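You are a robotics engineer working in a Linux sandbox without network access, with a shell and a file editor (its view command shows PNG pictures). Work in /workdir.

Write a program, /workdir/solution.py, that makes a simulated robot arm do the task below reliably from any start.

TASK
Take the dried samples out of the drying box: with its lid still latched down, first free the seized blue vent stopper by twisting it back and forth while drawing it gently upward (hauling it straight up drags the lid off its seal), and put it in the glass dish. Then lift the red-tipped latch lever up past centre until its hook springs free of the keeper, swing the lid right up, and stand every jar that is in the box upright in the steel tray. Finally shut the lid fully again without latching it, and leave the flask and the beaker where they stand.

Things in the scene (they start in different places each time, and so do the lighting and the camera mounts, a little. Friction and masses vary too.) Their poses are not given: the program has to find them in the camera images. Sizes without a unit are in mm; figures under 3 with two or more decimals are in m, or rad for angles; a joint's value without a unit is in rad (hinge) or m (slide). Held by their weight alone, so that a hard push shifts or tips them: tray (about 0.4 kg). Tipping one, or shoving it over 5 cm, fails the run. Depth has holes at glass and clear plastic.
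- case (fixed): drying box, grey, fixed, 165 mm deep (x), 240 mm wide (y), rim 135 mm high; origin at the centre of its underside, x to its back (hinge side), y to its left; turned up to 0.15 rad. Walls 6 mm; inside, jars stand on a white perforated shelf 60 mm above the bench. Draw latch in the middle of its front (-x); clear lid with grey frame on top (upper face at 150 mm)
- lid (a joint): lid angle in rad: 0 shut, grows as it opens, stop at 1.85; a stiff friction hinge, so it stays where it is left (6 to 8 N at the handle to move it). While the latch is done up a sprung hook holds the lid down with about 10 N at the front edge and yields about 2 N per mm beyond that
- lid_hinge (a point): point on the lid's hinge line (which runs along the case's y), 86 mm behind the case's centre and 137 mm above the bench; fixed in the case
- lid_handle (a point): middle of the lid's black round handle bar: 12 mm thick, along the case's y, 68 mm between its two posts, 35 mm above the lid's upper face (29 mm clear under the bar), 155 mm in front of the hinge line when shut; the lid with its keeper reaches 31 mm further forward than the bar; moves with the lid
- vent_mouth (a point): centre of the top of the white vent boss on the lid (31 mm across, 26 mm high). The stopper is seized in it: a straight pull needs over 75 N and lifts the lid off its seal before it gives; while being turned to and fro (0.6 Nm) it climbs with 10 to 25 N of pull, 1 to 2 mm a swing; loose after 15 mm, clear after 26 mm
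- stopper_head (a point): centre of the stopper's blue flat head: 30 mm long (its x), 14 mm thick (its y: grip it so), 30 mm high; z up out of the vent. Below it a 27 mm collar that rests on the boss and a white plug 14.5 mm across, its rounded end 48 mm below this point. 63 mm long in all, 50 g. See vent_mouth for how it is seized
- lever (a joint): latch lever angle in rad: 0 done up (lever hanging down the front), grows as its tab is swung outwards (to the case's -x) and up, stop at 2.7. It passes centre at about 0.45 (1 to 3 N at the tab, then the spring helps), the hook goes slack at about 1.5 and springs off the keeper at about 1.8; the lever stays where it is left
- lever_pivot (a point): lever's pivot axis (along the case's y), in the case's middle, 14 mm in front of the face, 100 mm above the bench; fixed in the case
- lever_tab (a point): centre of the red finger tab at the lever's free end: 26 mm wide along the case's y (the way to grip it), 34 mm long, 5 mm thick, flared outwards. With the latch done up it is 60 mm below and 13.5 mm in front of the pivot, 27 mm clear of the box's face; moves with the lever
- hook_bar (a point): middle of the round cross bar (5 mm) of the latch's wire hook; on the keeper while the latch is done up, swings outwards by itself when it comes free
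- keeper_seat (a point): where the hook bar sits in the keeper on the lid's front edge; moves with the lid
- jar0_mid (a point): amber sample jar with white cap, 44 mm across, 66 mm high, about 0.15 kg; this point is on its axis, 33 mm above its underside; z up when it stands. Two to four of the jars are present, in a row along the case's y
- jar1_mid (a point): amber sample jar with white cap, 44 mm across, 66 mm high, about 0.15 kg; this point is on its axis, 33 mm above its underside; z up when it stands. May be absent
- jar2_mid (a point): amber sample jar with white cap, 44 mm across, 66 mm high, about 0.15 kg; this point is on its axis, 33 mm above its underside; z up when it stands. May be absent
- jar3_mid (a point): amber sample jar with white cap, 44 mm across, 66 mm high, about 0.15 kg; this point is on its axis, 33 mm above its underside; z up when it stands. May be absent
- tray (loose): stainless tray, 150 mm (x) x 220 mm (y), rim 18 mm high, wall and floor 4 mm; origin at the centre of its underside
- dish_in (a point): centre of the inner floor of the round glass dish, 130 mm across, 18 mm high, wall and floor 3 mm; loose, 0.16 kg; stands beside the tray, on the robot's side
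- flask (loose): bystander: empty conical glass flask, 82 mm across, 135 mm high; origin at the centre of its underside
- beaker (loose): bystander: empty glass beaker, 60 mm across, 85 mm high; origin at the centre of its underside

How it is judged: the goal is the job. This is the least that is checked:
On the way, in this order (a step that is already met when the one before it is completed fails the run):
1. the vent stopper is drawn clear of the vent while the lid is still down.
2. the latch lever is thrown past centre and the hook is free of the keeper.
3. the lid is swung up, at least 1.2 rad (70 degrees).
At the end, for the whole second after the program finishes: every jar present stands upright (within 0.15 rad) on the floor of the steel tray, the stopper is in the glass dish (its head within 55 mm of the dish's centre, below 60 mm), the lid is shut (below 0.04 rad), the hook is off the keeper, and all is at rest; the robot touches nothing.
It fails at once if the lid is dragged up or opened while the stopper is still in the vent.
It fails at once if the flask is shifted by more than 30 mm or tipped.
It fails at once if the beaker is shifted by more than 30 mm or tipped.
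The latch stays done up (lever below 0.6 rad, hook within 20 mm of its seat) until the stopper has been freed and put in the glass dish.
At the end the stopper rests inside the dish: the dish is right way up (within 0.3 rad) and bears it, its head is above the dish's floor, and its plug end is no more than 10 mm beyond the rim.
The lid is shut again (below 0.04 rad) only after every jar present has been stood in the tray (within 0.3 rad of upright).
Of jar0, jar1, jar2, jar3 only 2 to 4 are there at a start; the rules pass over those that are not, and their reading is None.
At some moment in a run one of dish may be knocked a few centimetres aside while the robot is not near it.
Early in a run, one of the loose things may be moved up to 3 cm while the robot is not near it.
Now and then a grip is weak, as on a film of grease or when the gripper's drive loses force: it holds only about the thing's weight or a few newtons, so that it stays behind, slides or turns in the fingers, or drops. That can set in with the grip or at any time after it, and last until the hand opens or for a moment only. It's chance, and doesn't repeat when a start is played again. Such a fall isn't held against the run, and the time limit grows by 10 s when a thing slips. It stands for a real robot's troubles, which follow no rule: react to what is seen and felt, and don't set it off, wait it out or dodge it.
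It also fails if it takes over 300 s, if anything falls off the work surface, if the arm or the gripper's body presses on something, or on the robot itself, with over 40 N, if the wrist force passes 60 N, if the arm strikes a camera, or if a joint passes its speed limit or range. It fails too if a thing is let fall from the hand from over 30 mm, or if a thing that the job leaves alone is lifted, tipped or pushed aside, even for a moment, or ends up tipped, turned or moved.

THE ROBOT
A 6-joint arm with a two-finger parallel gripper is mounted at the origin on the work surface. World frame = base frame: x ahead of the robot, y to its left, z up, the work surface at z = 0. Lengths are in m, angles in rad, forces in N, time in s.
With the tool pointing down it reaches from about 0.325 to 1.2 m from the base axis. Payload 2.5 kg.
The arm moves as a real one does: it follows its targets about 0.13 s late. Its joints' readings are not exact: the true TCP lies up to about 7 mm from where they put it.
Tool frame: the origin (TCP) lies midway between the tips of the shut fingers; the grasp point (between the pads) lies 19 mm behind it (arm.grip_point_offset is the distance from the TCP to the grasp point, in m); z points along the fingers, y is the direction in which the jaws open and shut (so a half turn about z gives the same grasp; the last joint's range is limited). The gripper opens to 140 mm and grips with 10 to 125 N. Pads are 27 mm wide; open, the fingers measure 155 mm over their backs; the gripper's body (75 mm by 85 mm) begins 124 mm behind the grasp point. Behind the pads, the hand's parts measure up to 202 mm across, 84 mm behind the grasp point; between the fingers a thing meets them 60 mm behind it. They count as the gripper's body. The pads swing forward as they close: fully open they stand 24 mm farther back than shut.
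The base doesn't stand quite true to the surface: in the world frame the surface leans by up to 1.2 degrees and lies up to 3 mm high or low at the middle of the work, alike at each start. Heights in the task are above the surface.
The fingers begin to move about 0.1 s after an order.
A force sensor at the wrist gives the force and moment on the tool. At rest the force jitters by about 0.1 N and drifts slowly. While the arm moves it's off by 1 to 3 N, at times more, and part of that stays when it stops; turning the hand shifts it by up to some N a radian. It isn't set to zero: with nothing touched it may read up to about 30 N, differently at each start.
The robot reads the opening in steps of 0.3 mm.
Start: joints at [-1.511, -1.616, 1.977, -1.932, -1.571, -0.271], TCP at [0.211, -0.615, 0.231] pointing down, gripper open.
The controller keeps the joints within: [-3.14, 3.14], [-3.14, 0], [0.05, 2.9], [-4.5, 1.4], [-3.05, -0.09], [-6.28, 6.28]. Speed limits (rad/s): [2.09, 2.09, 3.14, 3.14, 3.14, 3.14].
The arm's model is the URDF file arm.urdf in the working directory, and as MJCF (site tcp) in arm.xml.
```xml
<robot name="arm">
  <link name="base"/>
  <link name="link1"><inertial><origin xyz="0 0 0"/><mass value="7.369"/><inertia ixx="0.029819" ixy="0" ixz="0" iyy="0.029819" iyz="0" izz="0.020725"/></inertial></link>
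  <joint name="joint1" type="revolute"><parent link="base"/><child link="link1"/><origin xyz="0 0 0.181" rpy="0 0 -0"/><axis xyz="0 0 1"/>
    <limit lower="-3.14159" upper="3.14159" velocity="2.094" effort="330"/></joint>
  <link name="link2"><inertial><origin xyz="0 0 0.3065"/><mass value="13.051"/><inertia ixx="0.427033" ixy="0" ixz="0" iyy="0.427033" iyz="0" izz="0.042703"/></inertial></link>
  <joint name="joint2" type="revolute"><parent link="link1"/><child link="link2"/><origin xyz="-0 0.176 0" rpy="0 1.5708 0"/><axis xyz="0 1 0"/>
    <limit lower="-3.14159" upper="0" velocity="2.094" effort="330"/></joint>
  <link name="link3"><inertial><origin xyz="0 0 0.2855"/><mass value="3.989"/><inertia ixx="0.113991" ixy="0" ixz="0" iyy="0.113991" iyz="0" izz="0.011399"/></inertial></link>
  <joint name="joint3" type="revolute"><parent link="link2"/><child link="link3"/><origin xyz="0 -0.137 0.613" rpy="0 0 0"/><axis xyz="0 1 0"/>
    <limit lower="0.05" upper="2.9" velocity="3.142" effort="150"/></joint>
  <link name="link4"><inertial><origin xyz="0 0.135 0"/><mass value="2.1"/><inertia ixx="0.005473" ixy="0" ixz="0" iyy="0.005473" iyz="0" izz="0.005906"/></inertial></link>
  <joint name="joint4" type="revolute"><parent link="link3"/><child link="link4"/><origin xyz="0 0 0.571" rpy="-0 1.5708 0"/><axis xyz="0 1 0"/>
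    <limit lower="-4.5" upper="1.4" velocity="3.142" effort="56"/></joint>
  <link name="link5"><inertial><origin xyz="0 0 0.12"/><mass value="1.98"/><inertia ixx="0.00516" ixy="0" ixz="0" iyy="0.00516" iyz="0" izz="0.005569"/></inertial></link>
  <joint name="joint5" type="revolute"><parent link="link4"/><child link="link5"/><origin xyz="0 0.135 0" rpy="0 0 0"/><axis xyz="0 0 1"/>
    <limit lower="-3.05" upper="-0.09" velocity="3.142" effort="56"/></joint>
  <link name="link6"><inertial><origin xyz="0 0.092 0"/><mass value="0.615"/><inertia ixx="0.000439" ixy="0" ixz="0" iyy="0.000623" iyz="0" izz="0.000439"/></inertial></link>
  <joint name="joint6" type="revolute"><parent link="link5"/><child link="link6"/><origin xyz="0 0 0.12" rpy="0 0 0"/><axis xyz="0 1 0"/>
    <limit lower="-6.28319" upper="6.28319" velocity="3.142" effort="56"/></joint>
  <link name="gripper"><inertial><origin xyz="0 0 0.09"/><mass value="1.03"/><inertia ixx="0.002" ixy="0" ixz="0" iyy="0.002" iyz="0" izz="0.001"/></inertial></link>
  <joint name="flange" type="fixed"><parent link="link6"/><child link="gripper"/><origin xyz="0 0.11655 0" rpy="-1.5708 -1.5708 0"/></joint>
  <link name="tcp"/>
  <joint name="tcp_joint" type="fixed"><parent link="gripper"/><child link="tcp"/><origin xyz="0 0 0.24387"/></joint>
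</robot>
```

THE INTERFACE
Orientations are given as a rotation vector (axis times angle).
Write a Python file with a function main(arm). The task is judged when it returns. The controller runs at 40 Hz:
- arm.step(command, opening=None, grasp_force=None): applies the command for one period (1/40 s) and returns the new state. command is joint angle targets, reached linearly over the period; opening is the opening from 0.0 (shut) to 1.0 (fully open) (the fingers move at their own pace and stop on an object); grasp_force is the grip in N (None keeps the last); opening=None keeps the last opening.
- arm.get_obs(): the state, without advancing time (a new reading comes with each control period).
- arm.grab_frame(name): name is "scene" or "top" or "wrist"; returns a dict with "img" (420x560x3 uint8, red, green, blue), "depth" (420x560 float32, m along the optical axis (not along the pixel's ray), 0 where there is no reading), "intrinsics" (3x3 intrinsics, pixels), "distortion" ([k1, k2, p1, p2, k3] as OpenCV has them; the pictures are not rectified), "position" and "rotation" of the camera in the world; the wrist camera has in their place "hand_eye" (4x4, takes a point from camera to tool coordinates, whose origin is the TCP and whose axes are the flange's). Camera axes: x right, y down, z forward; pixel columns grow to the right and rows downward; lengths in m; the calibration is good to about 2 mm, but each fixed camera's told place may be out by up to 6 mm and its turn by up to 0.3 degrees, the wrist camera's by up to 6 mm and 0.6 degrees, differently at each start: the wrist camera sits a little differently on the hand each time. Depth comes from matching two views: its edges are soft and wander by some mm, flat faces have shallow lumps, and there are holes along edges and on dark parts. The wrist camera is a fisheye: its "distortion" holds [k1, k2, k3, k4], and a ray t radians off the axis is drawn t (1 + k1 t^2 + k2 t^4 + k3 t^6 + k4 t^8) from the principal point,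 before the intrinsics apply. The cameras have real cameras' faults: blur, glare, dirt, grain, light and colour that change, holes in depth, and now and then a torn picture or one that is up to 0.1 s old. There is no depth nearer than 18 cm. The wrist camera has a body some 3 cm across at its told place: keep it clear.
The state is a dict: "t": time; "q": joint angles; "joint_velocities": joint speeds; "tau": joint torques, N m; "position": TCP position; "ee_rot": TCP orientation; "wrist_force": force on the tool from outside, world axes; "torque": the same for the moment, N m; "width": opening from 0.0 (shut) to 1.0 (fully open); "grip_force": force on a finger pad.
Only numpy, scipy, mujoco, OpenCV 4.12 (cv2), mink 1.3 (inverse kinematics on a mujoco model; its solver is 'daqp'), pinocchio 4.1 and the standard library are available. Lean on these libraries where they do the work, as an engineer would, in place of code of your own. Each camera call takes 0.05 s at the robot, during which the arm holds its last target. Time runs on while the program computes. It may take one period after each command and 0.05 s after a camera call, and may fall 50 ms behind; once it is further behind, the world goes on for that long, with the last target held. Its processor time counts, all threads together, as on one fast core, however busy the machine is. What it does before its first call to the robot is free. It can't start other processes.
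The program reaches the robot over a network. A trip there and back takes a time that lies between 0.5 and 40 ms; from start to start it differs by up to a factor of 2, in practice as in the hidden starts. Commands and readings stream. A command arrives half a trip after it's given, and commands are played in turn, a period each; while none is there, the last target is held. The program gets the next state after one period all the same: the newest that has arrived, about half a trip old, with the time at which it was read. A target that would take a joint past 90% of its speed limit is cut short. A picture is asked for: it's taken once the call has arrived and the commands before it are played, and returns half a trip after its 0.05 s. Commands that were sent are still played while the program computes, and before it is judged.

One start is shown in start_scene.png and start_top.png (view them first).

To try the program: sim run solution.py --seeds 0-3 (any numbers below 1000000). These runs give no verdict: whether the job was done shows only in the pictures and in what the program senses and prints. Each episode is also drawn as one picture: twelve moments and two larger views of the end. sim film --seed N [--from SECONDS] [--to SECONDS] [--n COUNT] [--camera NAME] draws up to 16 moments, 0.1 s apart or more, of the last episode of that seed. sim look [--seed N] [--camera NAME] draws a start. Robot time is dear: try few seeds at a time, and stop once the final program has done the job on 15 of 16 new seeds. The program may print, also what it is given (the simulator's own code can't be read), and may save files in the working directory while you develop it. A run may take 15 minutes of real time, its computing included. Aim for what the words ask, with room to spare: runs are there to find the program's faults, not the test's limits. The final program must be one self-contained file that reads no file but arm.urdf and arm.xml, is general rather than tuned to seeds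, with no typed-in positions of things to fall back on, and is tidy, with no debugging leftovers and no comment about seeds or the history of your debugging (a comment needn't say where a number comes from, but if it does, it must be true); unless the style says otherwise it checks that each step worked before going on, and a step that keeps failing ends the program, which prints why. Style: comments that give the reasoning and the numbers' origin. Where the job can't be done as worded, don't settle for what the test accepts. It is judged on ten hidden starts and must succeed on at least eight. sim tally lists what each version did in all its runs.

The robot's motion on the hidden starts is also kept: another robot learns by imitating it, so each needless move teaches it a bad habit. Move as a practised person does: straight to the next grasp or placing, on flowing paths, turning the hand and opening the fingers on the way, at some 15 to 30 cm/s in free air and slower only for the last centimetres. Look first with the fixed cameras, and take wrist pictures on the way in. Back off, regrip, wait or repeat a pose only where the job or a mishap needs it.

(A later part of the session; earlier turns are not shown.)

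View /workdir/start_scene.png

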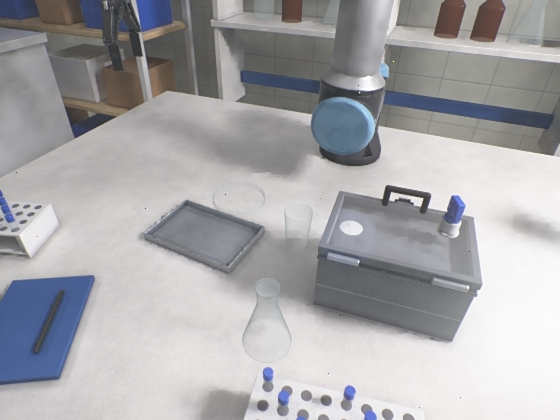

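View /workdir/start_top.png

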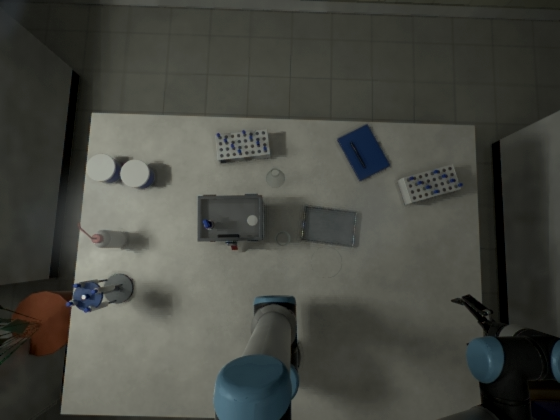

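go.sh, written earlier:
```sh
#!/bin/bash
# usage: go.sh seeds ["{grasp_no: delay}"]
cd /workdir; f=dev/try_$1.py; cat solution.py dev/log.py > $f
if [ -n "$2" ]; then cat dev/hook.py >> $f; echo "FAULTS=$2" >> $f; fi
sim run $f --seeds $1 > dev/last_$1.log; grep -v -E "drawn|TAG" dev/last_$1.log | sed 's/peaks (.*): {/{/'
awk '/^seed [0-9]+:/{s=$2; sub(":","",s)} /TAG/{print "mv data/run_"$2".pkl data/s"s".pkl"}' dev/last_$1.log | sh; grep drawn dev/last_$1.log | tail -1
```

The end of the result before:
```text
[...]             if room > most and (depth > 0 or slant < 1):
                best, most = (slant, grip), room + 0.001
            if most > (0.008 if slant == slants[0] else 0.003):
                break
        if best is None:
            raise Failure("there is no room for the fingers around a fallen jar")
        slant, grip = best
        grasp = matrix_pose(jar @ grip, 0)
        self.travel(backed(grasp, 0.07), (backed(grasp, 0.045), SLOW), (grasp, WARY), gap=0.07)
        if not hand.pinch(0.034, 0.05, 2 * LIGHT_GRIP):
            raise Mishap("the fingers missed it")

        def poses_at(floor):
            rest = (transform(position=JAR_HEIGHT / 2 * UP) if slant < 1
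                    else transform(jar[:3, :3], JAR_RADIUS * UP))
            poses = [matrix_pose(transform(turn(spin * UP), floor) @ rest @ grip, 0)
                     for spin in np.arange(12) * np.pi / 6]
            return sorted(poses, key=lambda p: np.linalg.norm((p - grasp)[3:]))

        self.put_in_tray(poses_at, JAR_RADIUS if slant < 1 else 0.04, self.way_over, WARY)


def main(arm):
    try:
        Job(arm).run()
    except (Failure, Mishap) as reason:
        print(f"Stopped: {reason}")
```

```bash
cd /workdir && sed -n 1,520p solution.py
```

```bash
cd /workdir && sed -n 520,1000p solution.py
```

```bash
cd /workdir && sed -n 1000,1480p solution.py; cat dev/go.sh; sim tally
```

```text
"""Empty the drying box: stopper into the dish, latch off, lid up, jars into the tray, lid shut.

All positions are in the bench frame: the world frame levelled so that the bench is z = 0.
The fixed cameras give the layout and check each step; the wrist camera, calibrated on the
fingertips, ties that layout to the hand. Sizes are the task's unless marked as measured.
"""
from collections import deque
from functools import cached_property
from itertools import product

import cv2
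import mink
import mujoco
import numpy as np
from scipy.optimize import least_squares
from scipy.spatial.transform import Rotation

cv2.setNumThreads(1)

DT = 1 / 40
UP = np.array([0.0, 0.0, 1.0])
TRIES = 5

# Hand speeds: in free air, nearing a thing, and for the last centimetres.
FAST, NEAR, SLOW = 0.28, 0.16, 0.07
# Rigid contact measures about 30 N/mm and stopping takes some 0.05 s. So where the hand may
# hit something it goes at WARY, and where it means to touch down, at CREEP.
WARY, CREEP = 0.022, 0.012
STROKE = 0.140
LIGHT_GRIP = 20     # ample for 0.15 kg, yet a held thing slides before the wrist feels 60 N
HANDLE_GAP = 0.034  # leaves the inner finger clear of the lid, 35 mm from the bar
JAR_GAP = 0.084     # jars stand up to 9 mm off the row's line, as measured

CASE_HALF = np.array([0.0825, 0.120])
RIM_Z, LID_Z, SHELF_Z = 0.135, 0.150, 0.060
LID_FRAME = np.array([0.0805, 0.1156])      # centre line of the lid's grey frame, measured
HINGE = np.array([0.086, 0.0, 0.137])
HINGE_TO_BAR = np.array([-0.155, 0.0, 0.048])
BAR_RADIUS = 0.006
LID_OPEN = 1.80                             # just short of the stop at 1.85
PIVOT = np.array([-0.0965, 0.0, 0.100])
PIVOT_TO_TAB = np.array([-0.0135, 0.0, -0.060])
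LEVER_FREE, LEVER_UP = 1.95, 2.2            # safely past 1.8, where the hook springs off
VENT_Z = LID_Z + 0.026
JAR_RADIUS, JAR_HEIGHT = 0.022, 0.066
JAR_PITCH = 0.0535                          # spacing of the row in the box, measured
TRAY_RIM = np.array([0.073, 0.108])         # centre line of the tray's wall
TRAY_FLOOR, DISH_FLOOR = 0.004, 0.003

# Walls of the glassware as (height, radius); the flask's taper is read off the pictures.
DISH_WALL = [(0.009, 0.0635)]
BEAKER_WALL = [(0.020, 0.028), (0.070, 0.029)]
FLASK_WALL = [(0.010, 0.039), (0.060, 0.026), (0.120, 0.013)]

# The stretch of bench ahead of the robot that is searched, and the cell size of its maps.
AREA = np.array([[0.22, -0.48], [0.88, 0.48]])
CELL = 0.003


class Failure(Exception):
    """The job cannot go on; the text says why."""


class Mishap(Exception):
    """One try at a step went wrong; it is worth looking again and repeating it."""


class Slip(Mishap):
    """The fingers lost what they held."""


# ---------------------------------------------------------------------------- geometry

def transform(rotation=np.eye(3), position=(0, 0, 0)):
    t = np.eye(4)
    t[:3, :3], t[:3, 3] = rotation, position
    return t


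def apply(t, points):
    return np.asarray(points) @ t[:3, :3].T + t[:3, 3]


def turn(rotvec):
    return Rotation.from_rotvec(rotvec).as_matrix()


def unit(v):
    return v / np.linalg.norm(v)


def heading(angle):
    return np.array([np.cos(angle), np.sin(angle), 0.0])


def nearest_angle(angle, reference, period):
    return reference + (angle - reference + period / 2) % period - period / 2


def smoothstep(u):
    u = np.clip(u, 0, 1)
    return u * u * (3 - 2 * u)


def box_distance(points, where, half):
    """Signed distance in plan from a rectangle at where = (x, y, yaw)."""
    c, s = np.cos(where[2]), np.sin(where[2])
    dx, dy = points[..., 0] - where[0], points[..., 1] - where[1]
    return np.maximum(np.abs(c * dx + s * dy) - half[0], np.abs(c * dy - s * dx) - half[1])


def plan_distance(points, centre):
    return np.hypot(points[..., 0] - centre[0], points[..., 1] - centre[1])


def in_area(points):
    return np.all((points[..., :2] > AREA[0]) & (points[..., :2] < AREA[1]), axis=-1)


def pose(position, yaw, lean=(0.0, 0.0)):
    """A hand pose as six numbers that blend well: TCP, yaw (the camera's side) and lean,
    the horizontal direction in which the wrist is tipped over times the angle."""
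    return np.r_[position, yaw, lean[0], lean[1]]


def pose_matrix(p):
    return transform(turn([-p[5], p[4], 0]) @ turn(p[3] * UP) @ np.diag([1.0, -1, -1]), p[:3])


def matrix_pose(t, near_yaw):
    back = -t[:3, 2]
    lean = back[:2] / np.sinc(np.arccos(np.clip(back[2], -1, 1)) / np.pi)
    x = turn([lean[1], -lean[0], 0]) @ t[:3, 0]
    return pose(t[:3, 3], nearest_angle(np.arctan2(x[1], x[0]), near_yaw, 2 * np.pi), lean)


def shifted(p, offset):
    return np.r_[p[:3] + offset, p[3:]]


def at_height(p, z):
    return np.r_[p[:2], z, p[3:]]


def backed(p, distance):
    """The pose drawn back along the fingers."""
    return shifted(p, -distance * pose_matrix(p)[:3, 2])


# ---------------------------------------------------------------------------- cameras

def sample(image, uv):
    uv = np.asarray(uv, np.float32)
    values = cv2.remap(image.astype(np.float32, copy=False), uv.reshape(-1, uv.shape[-2], 2),
                       None, cv2.INTER_LINEAR)
    return values.reshape(uv.shape[:-1])


class Lens:
    """Pixel rays and projection of a pinhole or fisheye camera."""

    def __init__(self, frame):
        self.k, self.dist = frame["intrinsics"], np.asarray(frame["distortion"], float)
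        self.fisheye = "hand_eye" in frame
        h, w = frame["depth"].shape
        # Rays vary slowly, so every fourth pixel is undistorted and the rest interpolated.
        u, v = np.meshgrid(np.arange(-2.5, w + 4, 4), np.arange(-2.5, h + 4, 4))
        undistort = cv2.fisheye.undistortPoints if self.fisheye else cv2.undistortPoints
        xy = undistort(np.dstack([u, v]).reshape(-1, 1, 2), self.k, self.dist)
        xy = cv2.resize(xy.reshape(*u.shape, 2).astype(np.float32), None, fx=4, fy=4)
        self.rays = np.dstack([xy[4:h + 4, 4:w + 4], np.ones((h, w), np.float32)])

    def project(self, points):
        """OpenCV's lens models, without the Jacobians that make its own calls slow."""
        x, y, z = np.moveaxis(points, -1, 0)
        if self.fisheye:
            r = np.hypot(x, y) + 1e-12
            t = np.arctan2(r, z)
            s = t * np.polyval(np.r_[self.dist[::-1], 1], t * t) / r
            x, y = x * s, y * s
        else:
            k1, k2, p1, p2, k3 = self.dist
            x, y = np.clip(x / z, -1.2, 1.2), np.clip(y / z, -1.2, 1.2)
            r2 = x * x + y * y
            s = 1 + r2 * (k1 + r2 * (k2 + r2 * k3))
            x, y = (x * s + 2 * p1 * x * y + p2 * (r2 + 2 * x * x),
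                    y * s + 2 * p2 * x * y + p1 * (r2 + 2 * y * y))
        return np.stack([self.k[0, 0] * x + self.k[0, 2], self.k[1, 1] * y + self.k[1, 2]], -1)


class View:
    """One picture with the pose of its camera."""

    def __init__(self, frame, lens, camera):
        self.frame, self.lens, self.camera = frame, lens, camera
        self.eye = camera[:3, 3]
        self.valid = frame["depth"] > 0

    @cached_property
    def points(self):
        return cv2.transform(self.lens.rays * self.frame["depth"][..., None], self.camera[:3])

    @cached_property
    def rgb(self):
        """Colour planes scaled so that the bench, which fills most of the picture, is 1."""
        img = self.frame["img"]
        bench = np.percentile(img[::8, ::8].reshape(-1, 3), 70, axis=0) + 1
        return [plane / np.float32(level) for plane, level in zip(cv2.split(img), bench)]

    @cached_property
    def blue(self):
        r, g, b = self.rgb
        return b > 1.27 * np.maximum(r, g) + 0.015

    @cached_property
    def amber(self):
        """Jar glass: brown, and like all glass without depth."""
        r, g, b = (cv2.blur(plane, (3, 3)) for plane in self.rgb)
        return ~self.valid & (r > 1.15 * g) & (r > 1.25 * b) & (r > 0.12) & (g < 0.7)

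    def between(self, low, high):
        z = self.points[..., 2]
        return self.valid & (z > low) & (z < high)

    def project(self, points):
        return self.lens.project((points - self.eye) @ self.camera[:3, :3])

    def on_plane(self, mask, z):
        """Where the rays of the marked pixels meet a level plane."""
        rays = self.lens.rays[mask] @ self.camera[:3, :3].T
        return self.eye + rays * ((z - self.eye[2]) / np.minimum(rays[:, 2:], -1e-3))

    def plan(self, image, cells, z):
        """The image seen as a map of a level plane."""
        return sample(image, self.project(np.dstack([cells, np.full(cells.shape[:2], z)])))

    def pixel_area(self, point):
        return (np.linalg.norm(point - self.eye) / self.lens.k[0, 0]) ** 2


def fit_bench(view):
    """The bench's frame in the view's coordinates, from a plane fit that sheds outliers."""
    p = view.points[::3, ::3][view.valid[::3, ::3]]
    p = p[in_area(p)]
    a, c = np.c_[p[:, :2], np.ones(len(p))], np.zeros(3)
    for band in (0.025, 0.012, 0.006, 0.004):
        on = np.abs(a @ c - p[:, 2]) < band
        c = np.linalg.lstsq(a[on], p[on, 2], rcond=None)[0]
    return c


def bench_frame(plane):
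    return transform(turn([plane[1], -plane[0], 0]), plane[2] * UP)


def calibrate_wrist(frame, lens):
    """Correct the told hand-eye pose by fitting the open pads' outline to the picture.

    The pads are at about the range of the things grasped, so what is left of the mount's
    error (up to 6 mm and 0.6 degrees) hardly matters there. None if the fit is poor.
    """
    grey = cv2.cvtColor(frame["img"], cv2.COLOR_RGB2GRAY).astype(np.float32)
    grey = cv2.GaussianBlur(grey, (0, 0), 0.7)
    to_camera = np.linalg.inv(frame["hand_eye"])
    points, normals = [], []
    for side in (-1, 1):
        # Tip corners of a pad's face: 24 mm back when open, 25.6 mm apart as measured.
        near, far = (np.array([x, side * STROKE / 2, -0.024]) for x in (0.0128, -0.0128))
        middle = lens.project(apply(to_camera, (near + far) / 2 - 0.01 * UP))
        outward = np.array([0, side, 0])
        for a, b in ((near, far), (far, far - 0.025 * UP),
                     (near + 0.0015 * outward, near + 0.005 * outward)):
            edge = apply(to_camera, np.linspace(a, b, 10)[1:-1])
            uv = lens.project(edge)
            normal = unit((uv[-1] - uv[0])[::-1] * [1, -1])
            points.append(edge)
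            normals.append(np.tile(normal * np.sign(normal @ (uv[0] - middle)), (len(edge), 1)))
    points, normals = np.vstack(points), np.vstack(normals)

    def contrast(uv):
        return sample(grey, uv + normals) - sample(grey, uv - normals)

    uv = lens.project(points)
    shifts = np.mgrid[-12:13, -12:13].reshape(2, -1).T
    uv = uv + shifts[np.argmax(contrast(uv + shifts[:, None]).sum(1))]
    slide = np.linspace(-3.5, 3.5, 29)
    profile = contrast(uv + slide[:, None, None] * normals)
    weight = np.maximum(profile - 0.6 * profile.max(0), 0) + 1e-9
    uv += (slide @ weight / weight.sum(0))[:, None] * normals

    def error(x):   # x is in units of the mount's usual error, which also serves as a prior
        return transform(turn(0.004 * x[3:]), 0.003 * x[:3])

    def residual(x):
        return np.r_[np.sum((lens.project(apply(error(x), points)) - uv) * normals, 1), 0.7 * x]

    fit = least_squares(residual, np.zeros(6), loss="soft_l1", f_scale=0.7)
    if np.percentile(np.abs(fit.fun[:-6]), 80) > 0.8 or np.abs(fit.x).max() > 3:
        return None
    return frame["hand_eye"] @ np.linalg.inv(error(fit.x))


# ---------------------------------------------------------------------------- finding things

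def map_cells(centre=None, reach=0.0):
    """Cell centres of a map of the whole area, or of a square about a point."""
    if centre is None:
        return np.moveaxis(np.mgrid[AREA[0, 0]:AREA[1, 0]:CELL, AREA[0, 1]:AREA[1, 1]:CELL], 0, -1)
    n = int(reach / CELL)
    return np.moveaxis(np.mgrid[-n:n + 1, -n:n + 1], 0, -1) * CELL + centre[:2]


def contrast_filter(plan, on, off):
    """Mean of the map under one stencil less its mean under another, at every cell."""
    kernel = (on / on.sum() - off / off.sum()).astype(np.float32)
    return cv2.filter2D(plan, -1, kernel, borderType=cv2.BORDER_CONSTANT)


def peak(score, cells):
    best = np.unravel_index(np.argmax(score), score.shape)
    return score[best], cells[best]


def blobs(mask, least):
    count, labels, stats, _ = cv2.connectedComponentsWithStats(mask.astype(np.uint8))
    return [labels == i for i in range(1, count) if stats[i, cv2.CC_STAT_AREA] >= least]


def find_outline(view, mask, z, half, yaws, cells):
    """Coarse (x, y, yaw) of a rectangular frame whose pixels are marked; None if absent."""
    plan = view.plan(mask, cells, z)
    stencil = map_cells(np.zeros(2), np.hypot(*half) + 0.01)
    found = []
    for yaw in yaws:
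        d = np.abs(box_distance(stencil, (0, 0, yaw), half))
        score, xy = peak(contrast_filter(plan, d < 0.006, np.abs(d - 0.02) < 0.005), cells)
        found.append((score, *xy, yaw))
    score, *where = max(found)
    return np.array(where) if score > 0.25 else None


def fit_outline(points, where, half):
    for reach in (0.018, 0.010):
        near = points[np.abs(box_distance(points, where, half)) < reach]
        if len(near) < 100:
            return None
        near = near[::len(near) // 1000 + 1]
        where = least_squares(lambda x: box_distance(near, x, half), where,
                              loss="soft_l1", f_scale=0.004).x
    return where


def find_case(view, guess=None):
    """(x, y, yaw, z) of the case from the frame of its shut lid."""
    top = view.between(LID_Z - 0.016, LID_Z + 0.016)
    if guess is None:
        guess = find_outline(view, top, LID_Z, LID_FRAME, (-0.11, 0, 0.11), map_cells())
        if guess is None:
            return None
    p = view.points[top]
    p = p[np.abs(box_distance(p, guess, LID_FRAME)) < 0.02]
    if len(p) < 200:
        return None
    z = np.median(p[:, 2])
    for _ in range(3):
        z = np.median(p[np.abs(p[:, 2] - z) < 0.004, 2])
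    where = fit_outline(p[np.abs(p[:, 2] - z) < 0.0035], guess[:3], LID_FRAME)
    if where is None or plan_distance(where, guess) > 0.025 or abs(where[2]) > 0.22:
        return None
    return np.r_[where, z - LID_Z]


def find_tray(view, floor, guess=None):
    """(x, y, yaw) of the tray from its rim, which soft depth shows 7 to 24 mm high."""
    rim = view.between(floor + 0.007, floor + 0.024)
    if guess is None:
        yaws, cells = np.arange(-0.36, 0.37, 0.12), map_cells()
    else:
        yaws, cells = guess[2] + np.array([-0.1, 0, 0.1]), map_cells(guess, 0.18)
    where = find_outline(view, rim, floor + 0.013, TRAY_RIM, yaws, cells)
    return None if where is None else fit_outline(view.points[rim], where, TRAY_RIM)


def glass_score(view, wall, floor, cells):
    """How well a round glass wall at each cell explains the holes in the depth."""
    score = 0
    for z, radius in wall:
        d = np.linalg.norm(map_cells(np.zeros(2), radius + 0.025), axis=-1) - radius
        clear = np.abs(d) if wall is DISH_WALL else d   # a low dish is seen through in the middle
        score = score + contrast_filter(view.plan(~view.valid, cells, floor + z),
                                        np.abs(d) < 0.003, np.abs(clear - 0.02) < 0.003)
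    return score / len(wall)


def map_clutter(view, case):
    """For each cell of the area, how far it is from the racks and whatever else stands about."""
    p = view.points[view.between(0.04, 0.2)]
    p = p[in_area(p) & (box_distance(p, case, CASE_HALF) > 0.05)]
    clear = np.ones(map_cells().shape[:2], np.uint8)
    clear[tuple(((p[:, :2] - AREA[0]) / CELL).astype(int).T)] = 0
    return cv2.distanceTransform(clear, cv2.DIST_L2, 3) * CELL


def find_dish(view, floor, guess=None):
    cells = map_cells(guess, 0.16)
    score, xy = peak(glass_score(view, DISH_WALL, floor, cells), cells)
    return xy if score > 0.45 else None


def find_stopper(view, case, near):
    """Surface points of the stopper's blue part, wherever it stands or lies.

    Size and height tell it from the other blue things: the notebook is larger, and the tube
    caps and the case's button are smaller and neither on the bench nor on the lid.
    """
    found = []
    for blob in blobs(view.blue, 12):
        p = view.points[blob & view.valid]
        if len(p) < 6:
            continue
        centre = np.median(p, axis=0)
        z = centre[2] - case[3]
        on_lid = LID_Z < z < 0.25 and box_distance(centre, case, CASE_HALF) < 0.01
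        area = blob.sum() * view.pixel_area(centre)
        if in_area(centre) and (z < 0.045 or on_lid) and 200e-6 < area < 2000e-6:
            found.append(p[np.linalg.norm(p - centre, axis=1) < 0.035])
    found = [p for p in found if len(p) >= 6]
    return min(found, key=lambda p: plan_distance(p.mean(0), near), default=None)


def footprint(points):
    """Centre, direction of the long side and (long, short) sides of points seen in plan."""
    centre, sides, degrees = cv2.minAreaRect(points[:, :2].astype(np.float32))
    return np.array(centre), np.radians(degrees + 90 * (sides[1] > sides[0])), sorted(sides)[::-1]


def head_points(view, case):
    """Points of the stopper standing in the vent: nothing else on the lid tops the handle."""
    p = view.points[view.between(case[3] + 0.198, case[3] + 0.25)]
    p = p[box_distance(p, case, CASE_HALF) < -0.015]
    if len(p) < 15:
        return None
    p = p[plan_distance(p, np.median(p, axis=0)) < 0.024]
    return p if len(p) >= 15 else None


def find_head(view, case):
    """(x, y, z) of the top of the upright stopper's head, and the yaw of its length."""
    p = head_points(view, case)
    if p is None:
        return None
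    top = np.percentile(p[:, 2], 75)
    centre, yaw, (length, width) = footprint(p[np.abs(p[:, 2] - top) < 0.005])
    if not (0.020 < length < 0.038 and 0.009 < width < 0.021):
        return None
    return np.r_[centre, top, yaw]


def collar_height(view, vent):
    """How far the stopper's collar is above the vent: where white turns blue, going up.
    The change is judged against the boss, since a smudge on the lens washes colours out."""
    towards = unit((view.eye - vent) * [1, 1, 0])
    heights = np.arange(-0.012, 0.045, 0.001)
    strip = (vent + 0.0135 * towards + heights[:, None, None] * UP
             + np.linspace(-0.004, 0.004, 5)[:, None] * np.cross(UP, towards))
    r, g, b = (sample(plane, view.project(strip)).mean(1) for plane in view.rgb)
    blueness = 2 * b / (r + g + 1e-3)
    blueness -= np.median(blueness[heights < -0.004])
    full = np.sort(blueness)[-6]
    # Half the full blue is reached 3 mm above the collar's lower edge, as measured when seated.
    return heights[np.argmax(blueness > 0.5 * full)] - 0.003 if full > 0.12 else None


def lever_angle(view, to_case):
    """From the points in front of the case that are as far from the pivot as only the tab is."""
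    p = apply(to_case, view.points[view.between(0.015, 0.2)]) - PIVOT
    radius = np.hypot(p[:, 0], p[:, 2])
    p = p[(np.abs(p[:, 1]) < 0.011) & (radius > 0.056) & (radius < 0.076) & (p[:, 0] < -0.006)]
    if len(p) < 25:
        return None
    # The tab is flared, so this part of it leads its centre by 0.05 rad (measured).
    return np.median(np.arctan2(-p[:, 0], -p[:, 2])) - np.arctan2(*-PIVOT_TO_TAB[[0, 2]]) - 0.05


def lid_angle(view, to_case):
    """The angle on which most points of the upper face of the lid's side bars agree."""
    p = apply(to_case, view.points[view.between(RIM_Z - 0.01, 0.34)]) - HINGE
    radius = np.hypot(p[:, 0], p[:, 2])
    bar = (np.abs(np.abs(p[:, 1]) - LID_FRAME[1]) < 0.008) & (radius > 0.06) & (radius < 0.165)
    angles = np.arctan2(p[bar, 2], -p[bar, 0]) - np.arcsin((LID_Z - HINGE[2]) / radius[bar])
    trial = np.arange(-0.03, 1.9, 0.01)
    agree = np.abs(angles - trial[:, None]) < 0.025
    best = agree[np.argmax(agree.sum(1))]
    return np.median(angles[best]) if best.sum() > 40 else None


def find_discs(plan, cells, least):
    """Centres of the jar caps (40 mm across their flat tops, measured) in a map."""
    r = np.linalg.norm(map_cells(np.zeros(2), 0.03), axis=-1)
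    score = contrast_filter(plan, r < 0.019, (r > 0.024) & (r < 0.029))
    found = []
    while score.max() > least:
        found.append(peak(score, cells)[1])
        score[plan_distance(cells, found[-1]) < 1.7 * JAR_RADIUS] = 0
    return found


def find_caps_in_case(view, case):
    cells = map_cells(case, 0.15)
    z = case[3] + SHELF_Z + JAR_HEIGHT
    plan = view.plan(np.minimum.reduce(view.rgb), cells, z)
    inside = box_distance(cells, case, CASE_HALF) < -0.008
    white = inside & (plan > 1.2 * np.median(plan[inside]))
    return find_discs(white.astype(np.float32), cells, 0.7)


def find_standing_jars(view, case, cells):
    """Upright jars outside the case: caps at a jar's height, 18 mm above any lying jar."""
    z = case[3] + JAR_HEIGHT + TRAY_FLOOR / 2
    caps = view.between(z - 0.010, z + 0.010)
```

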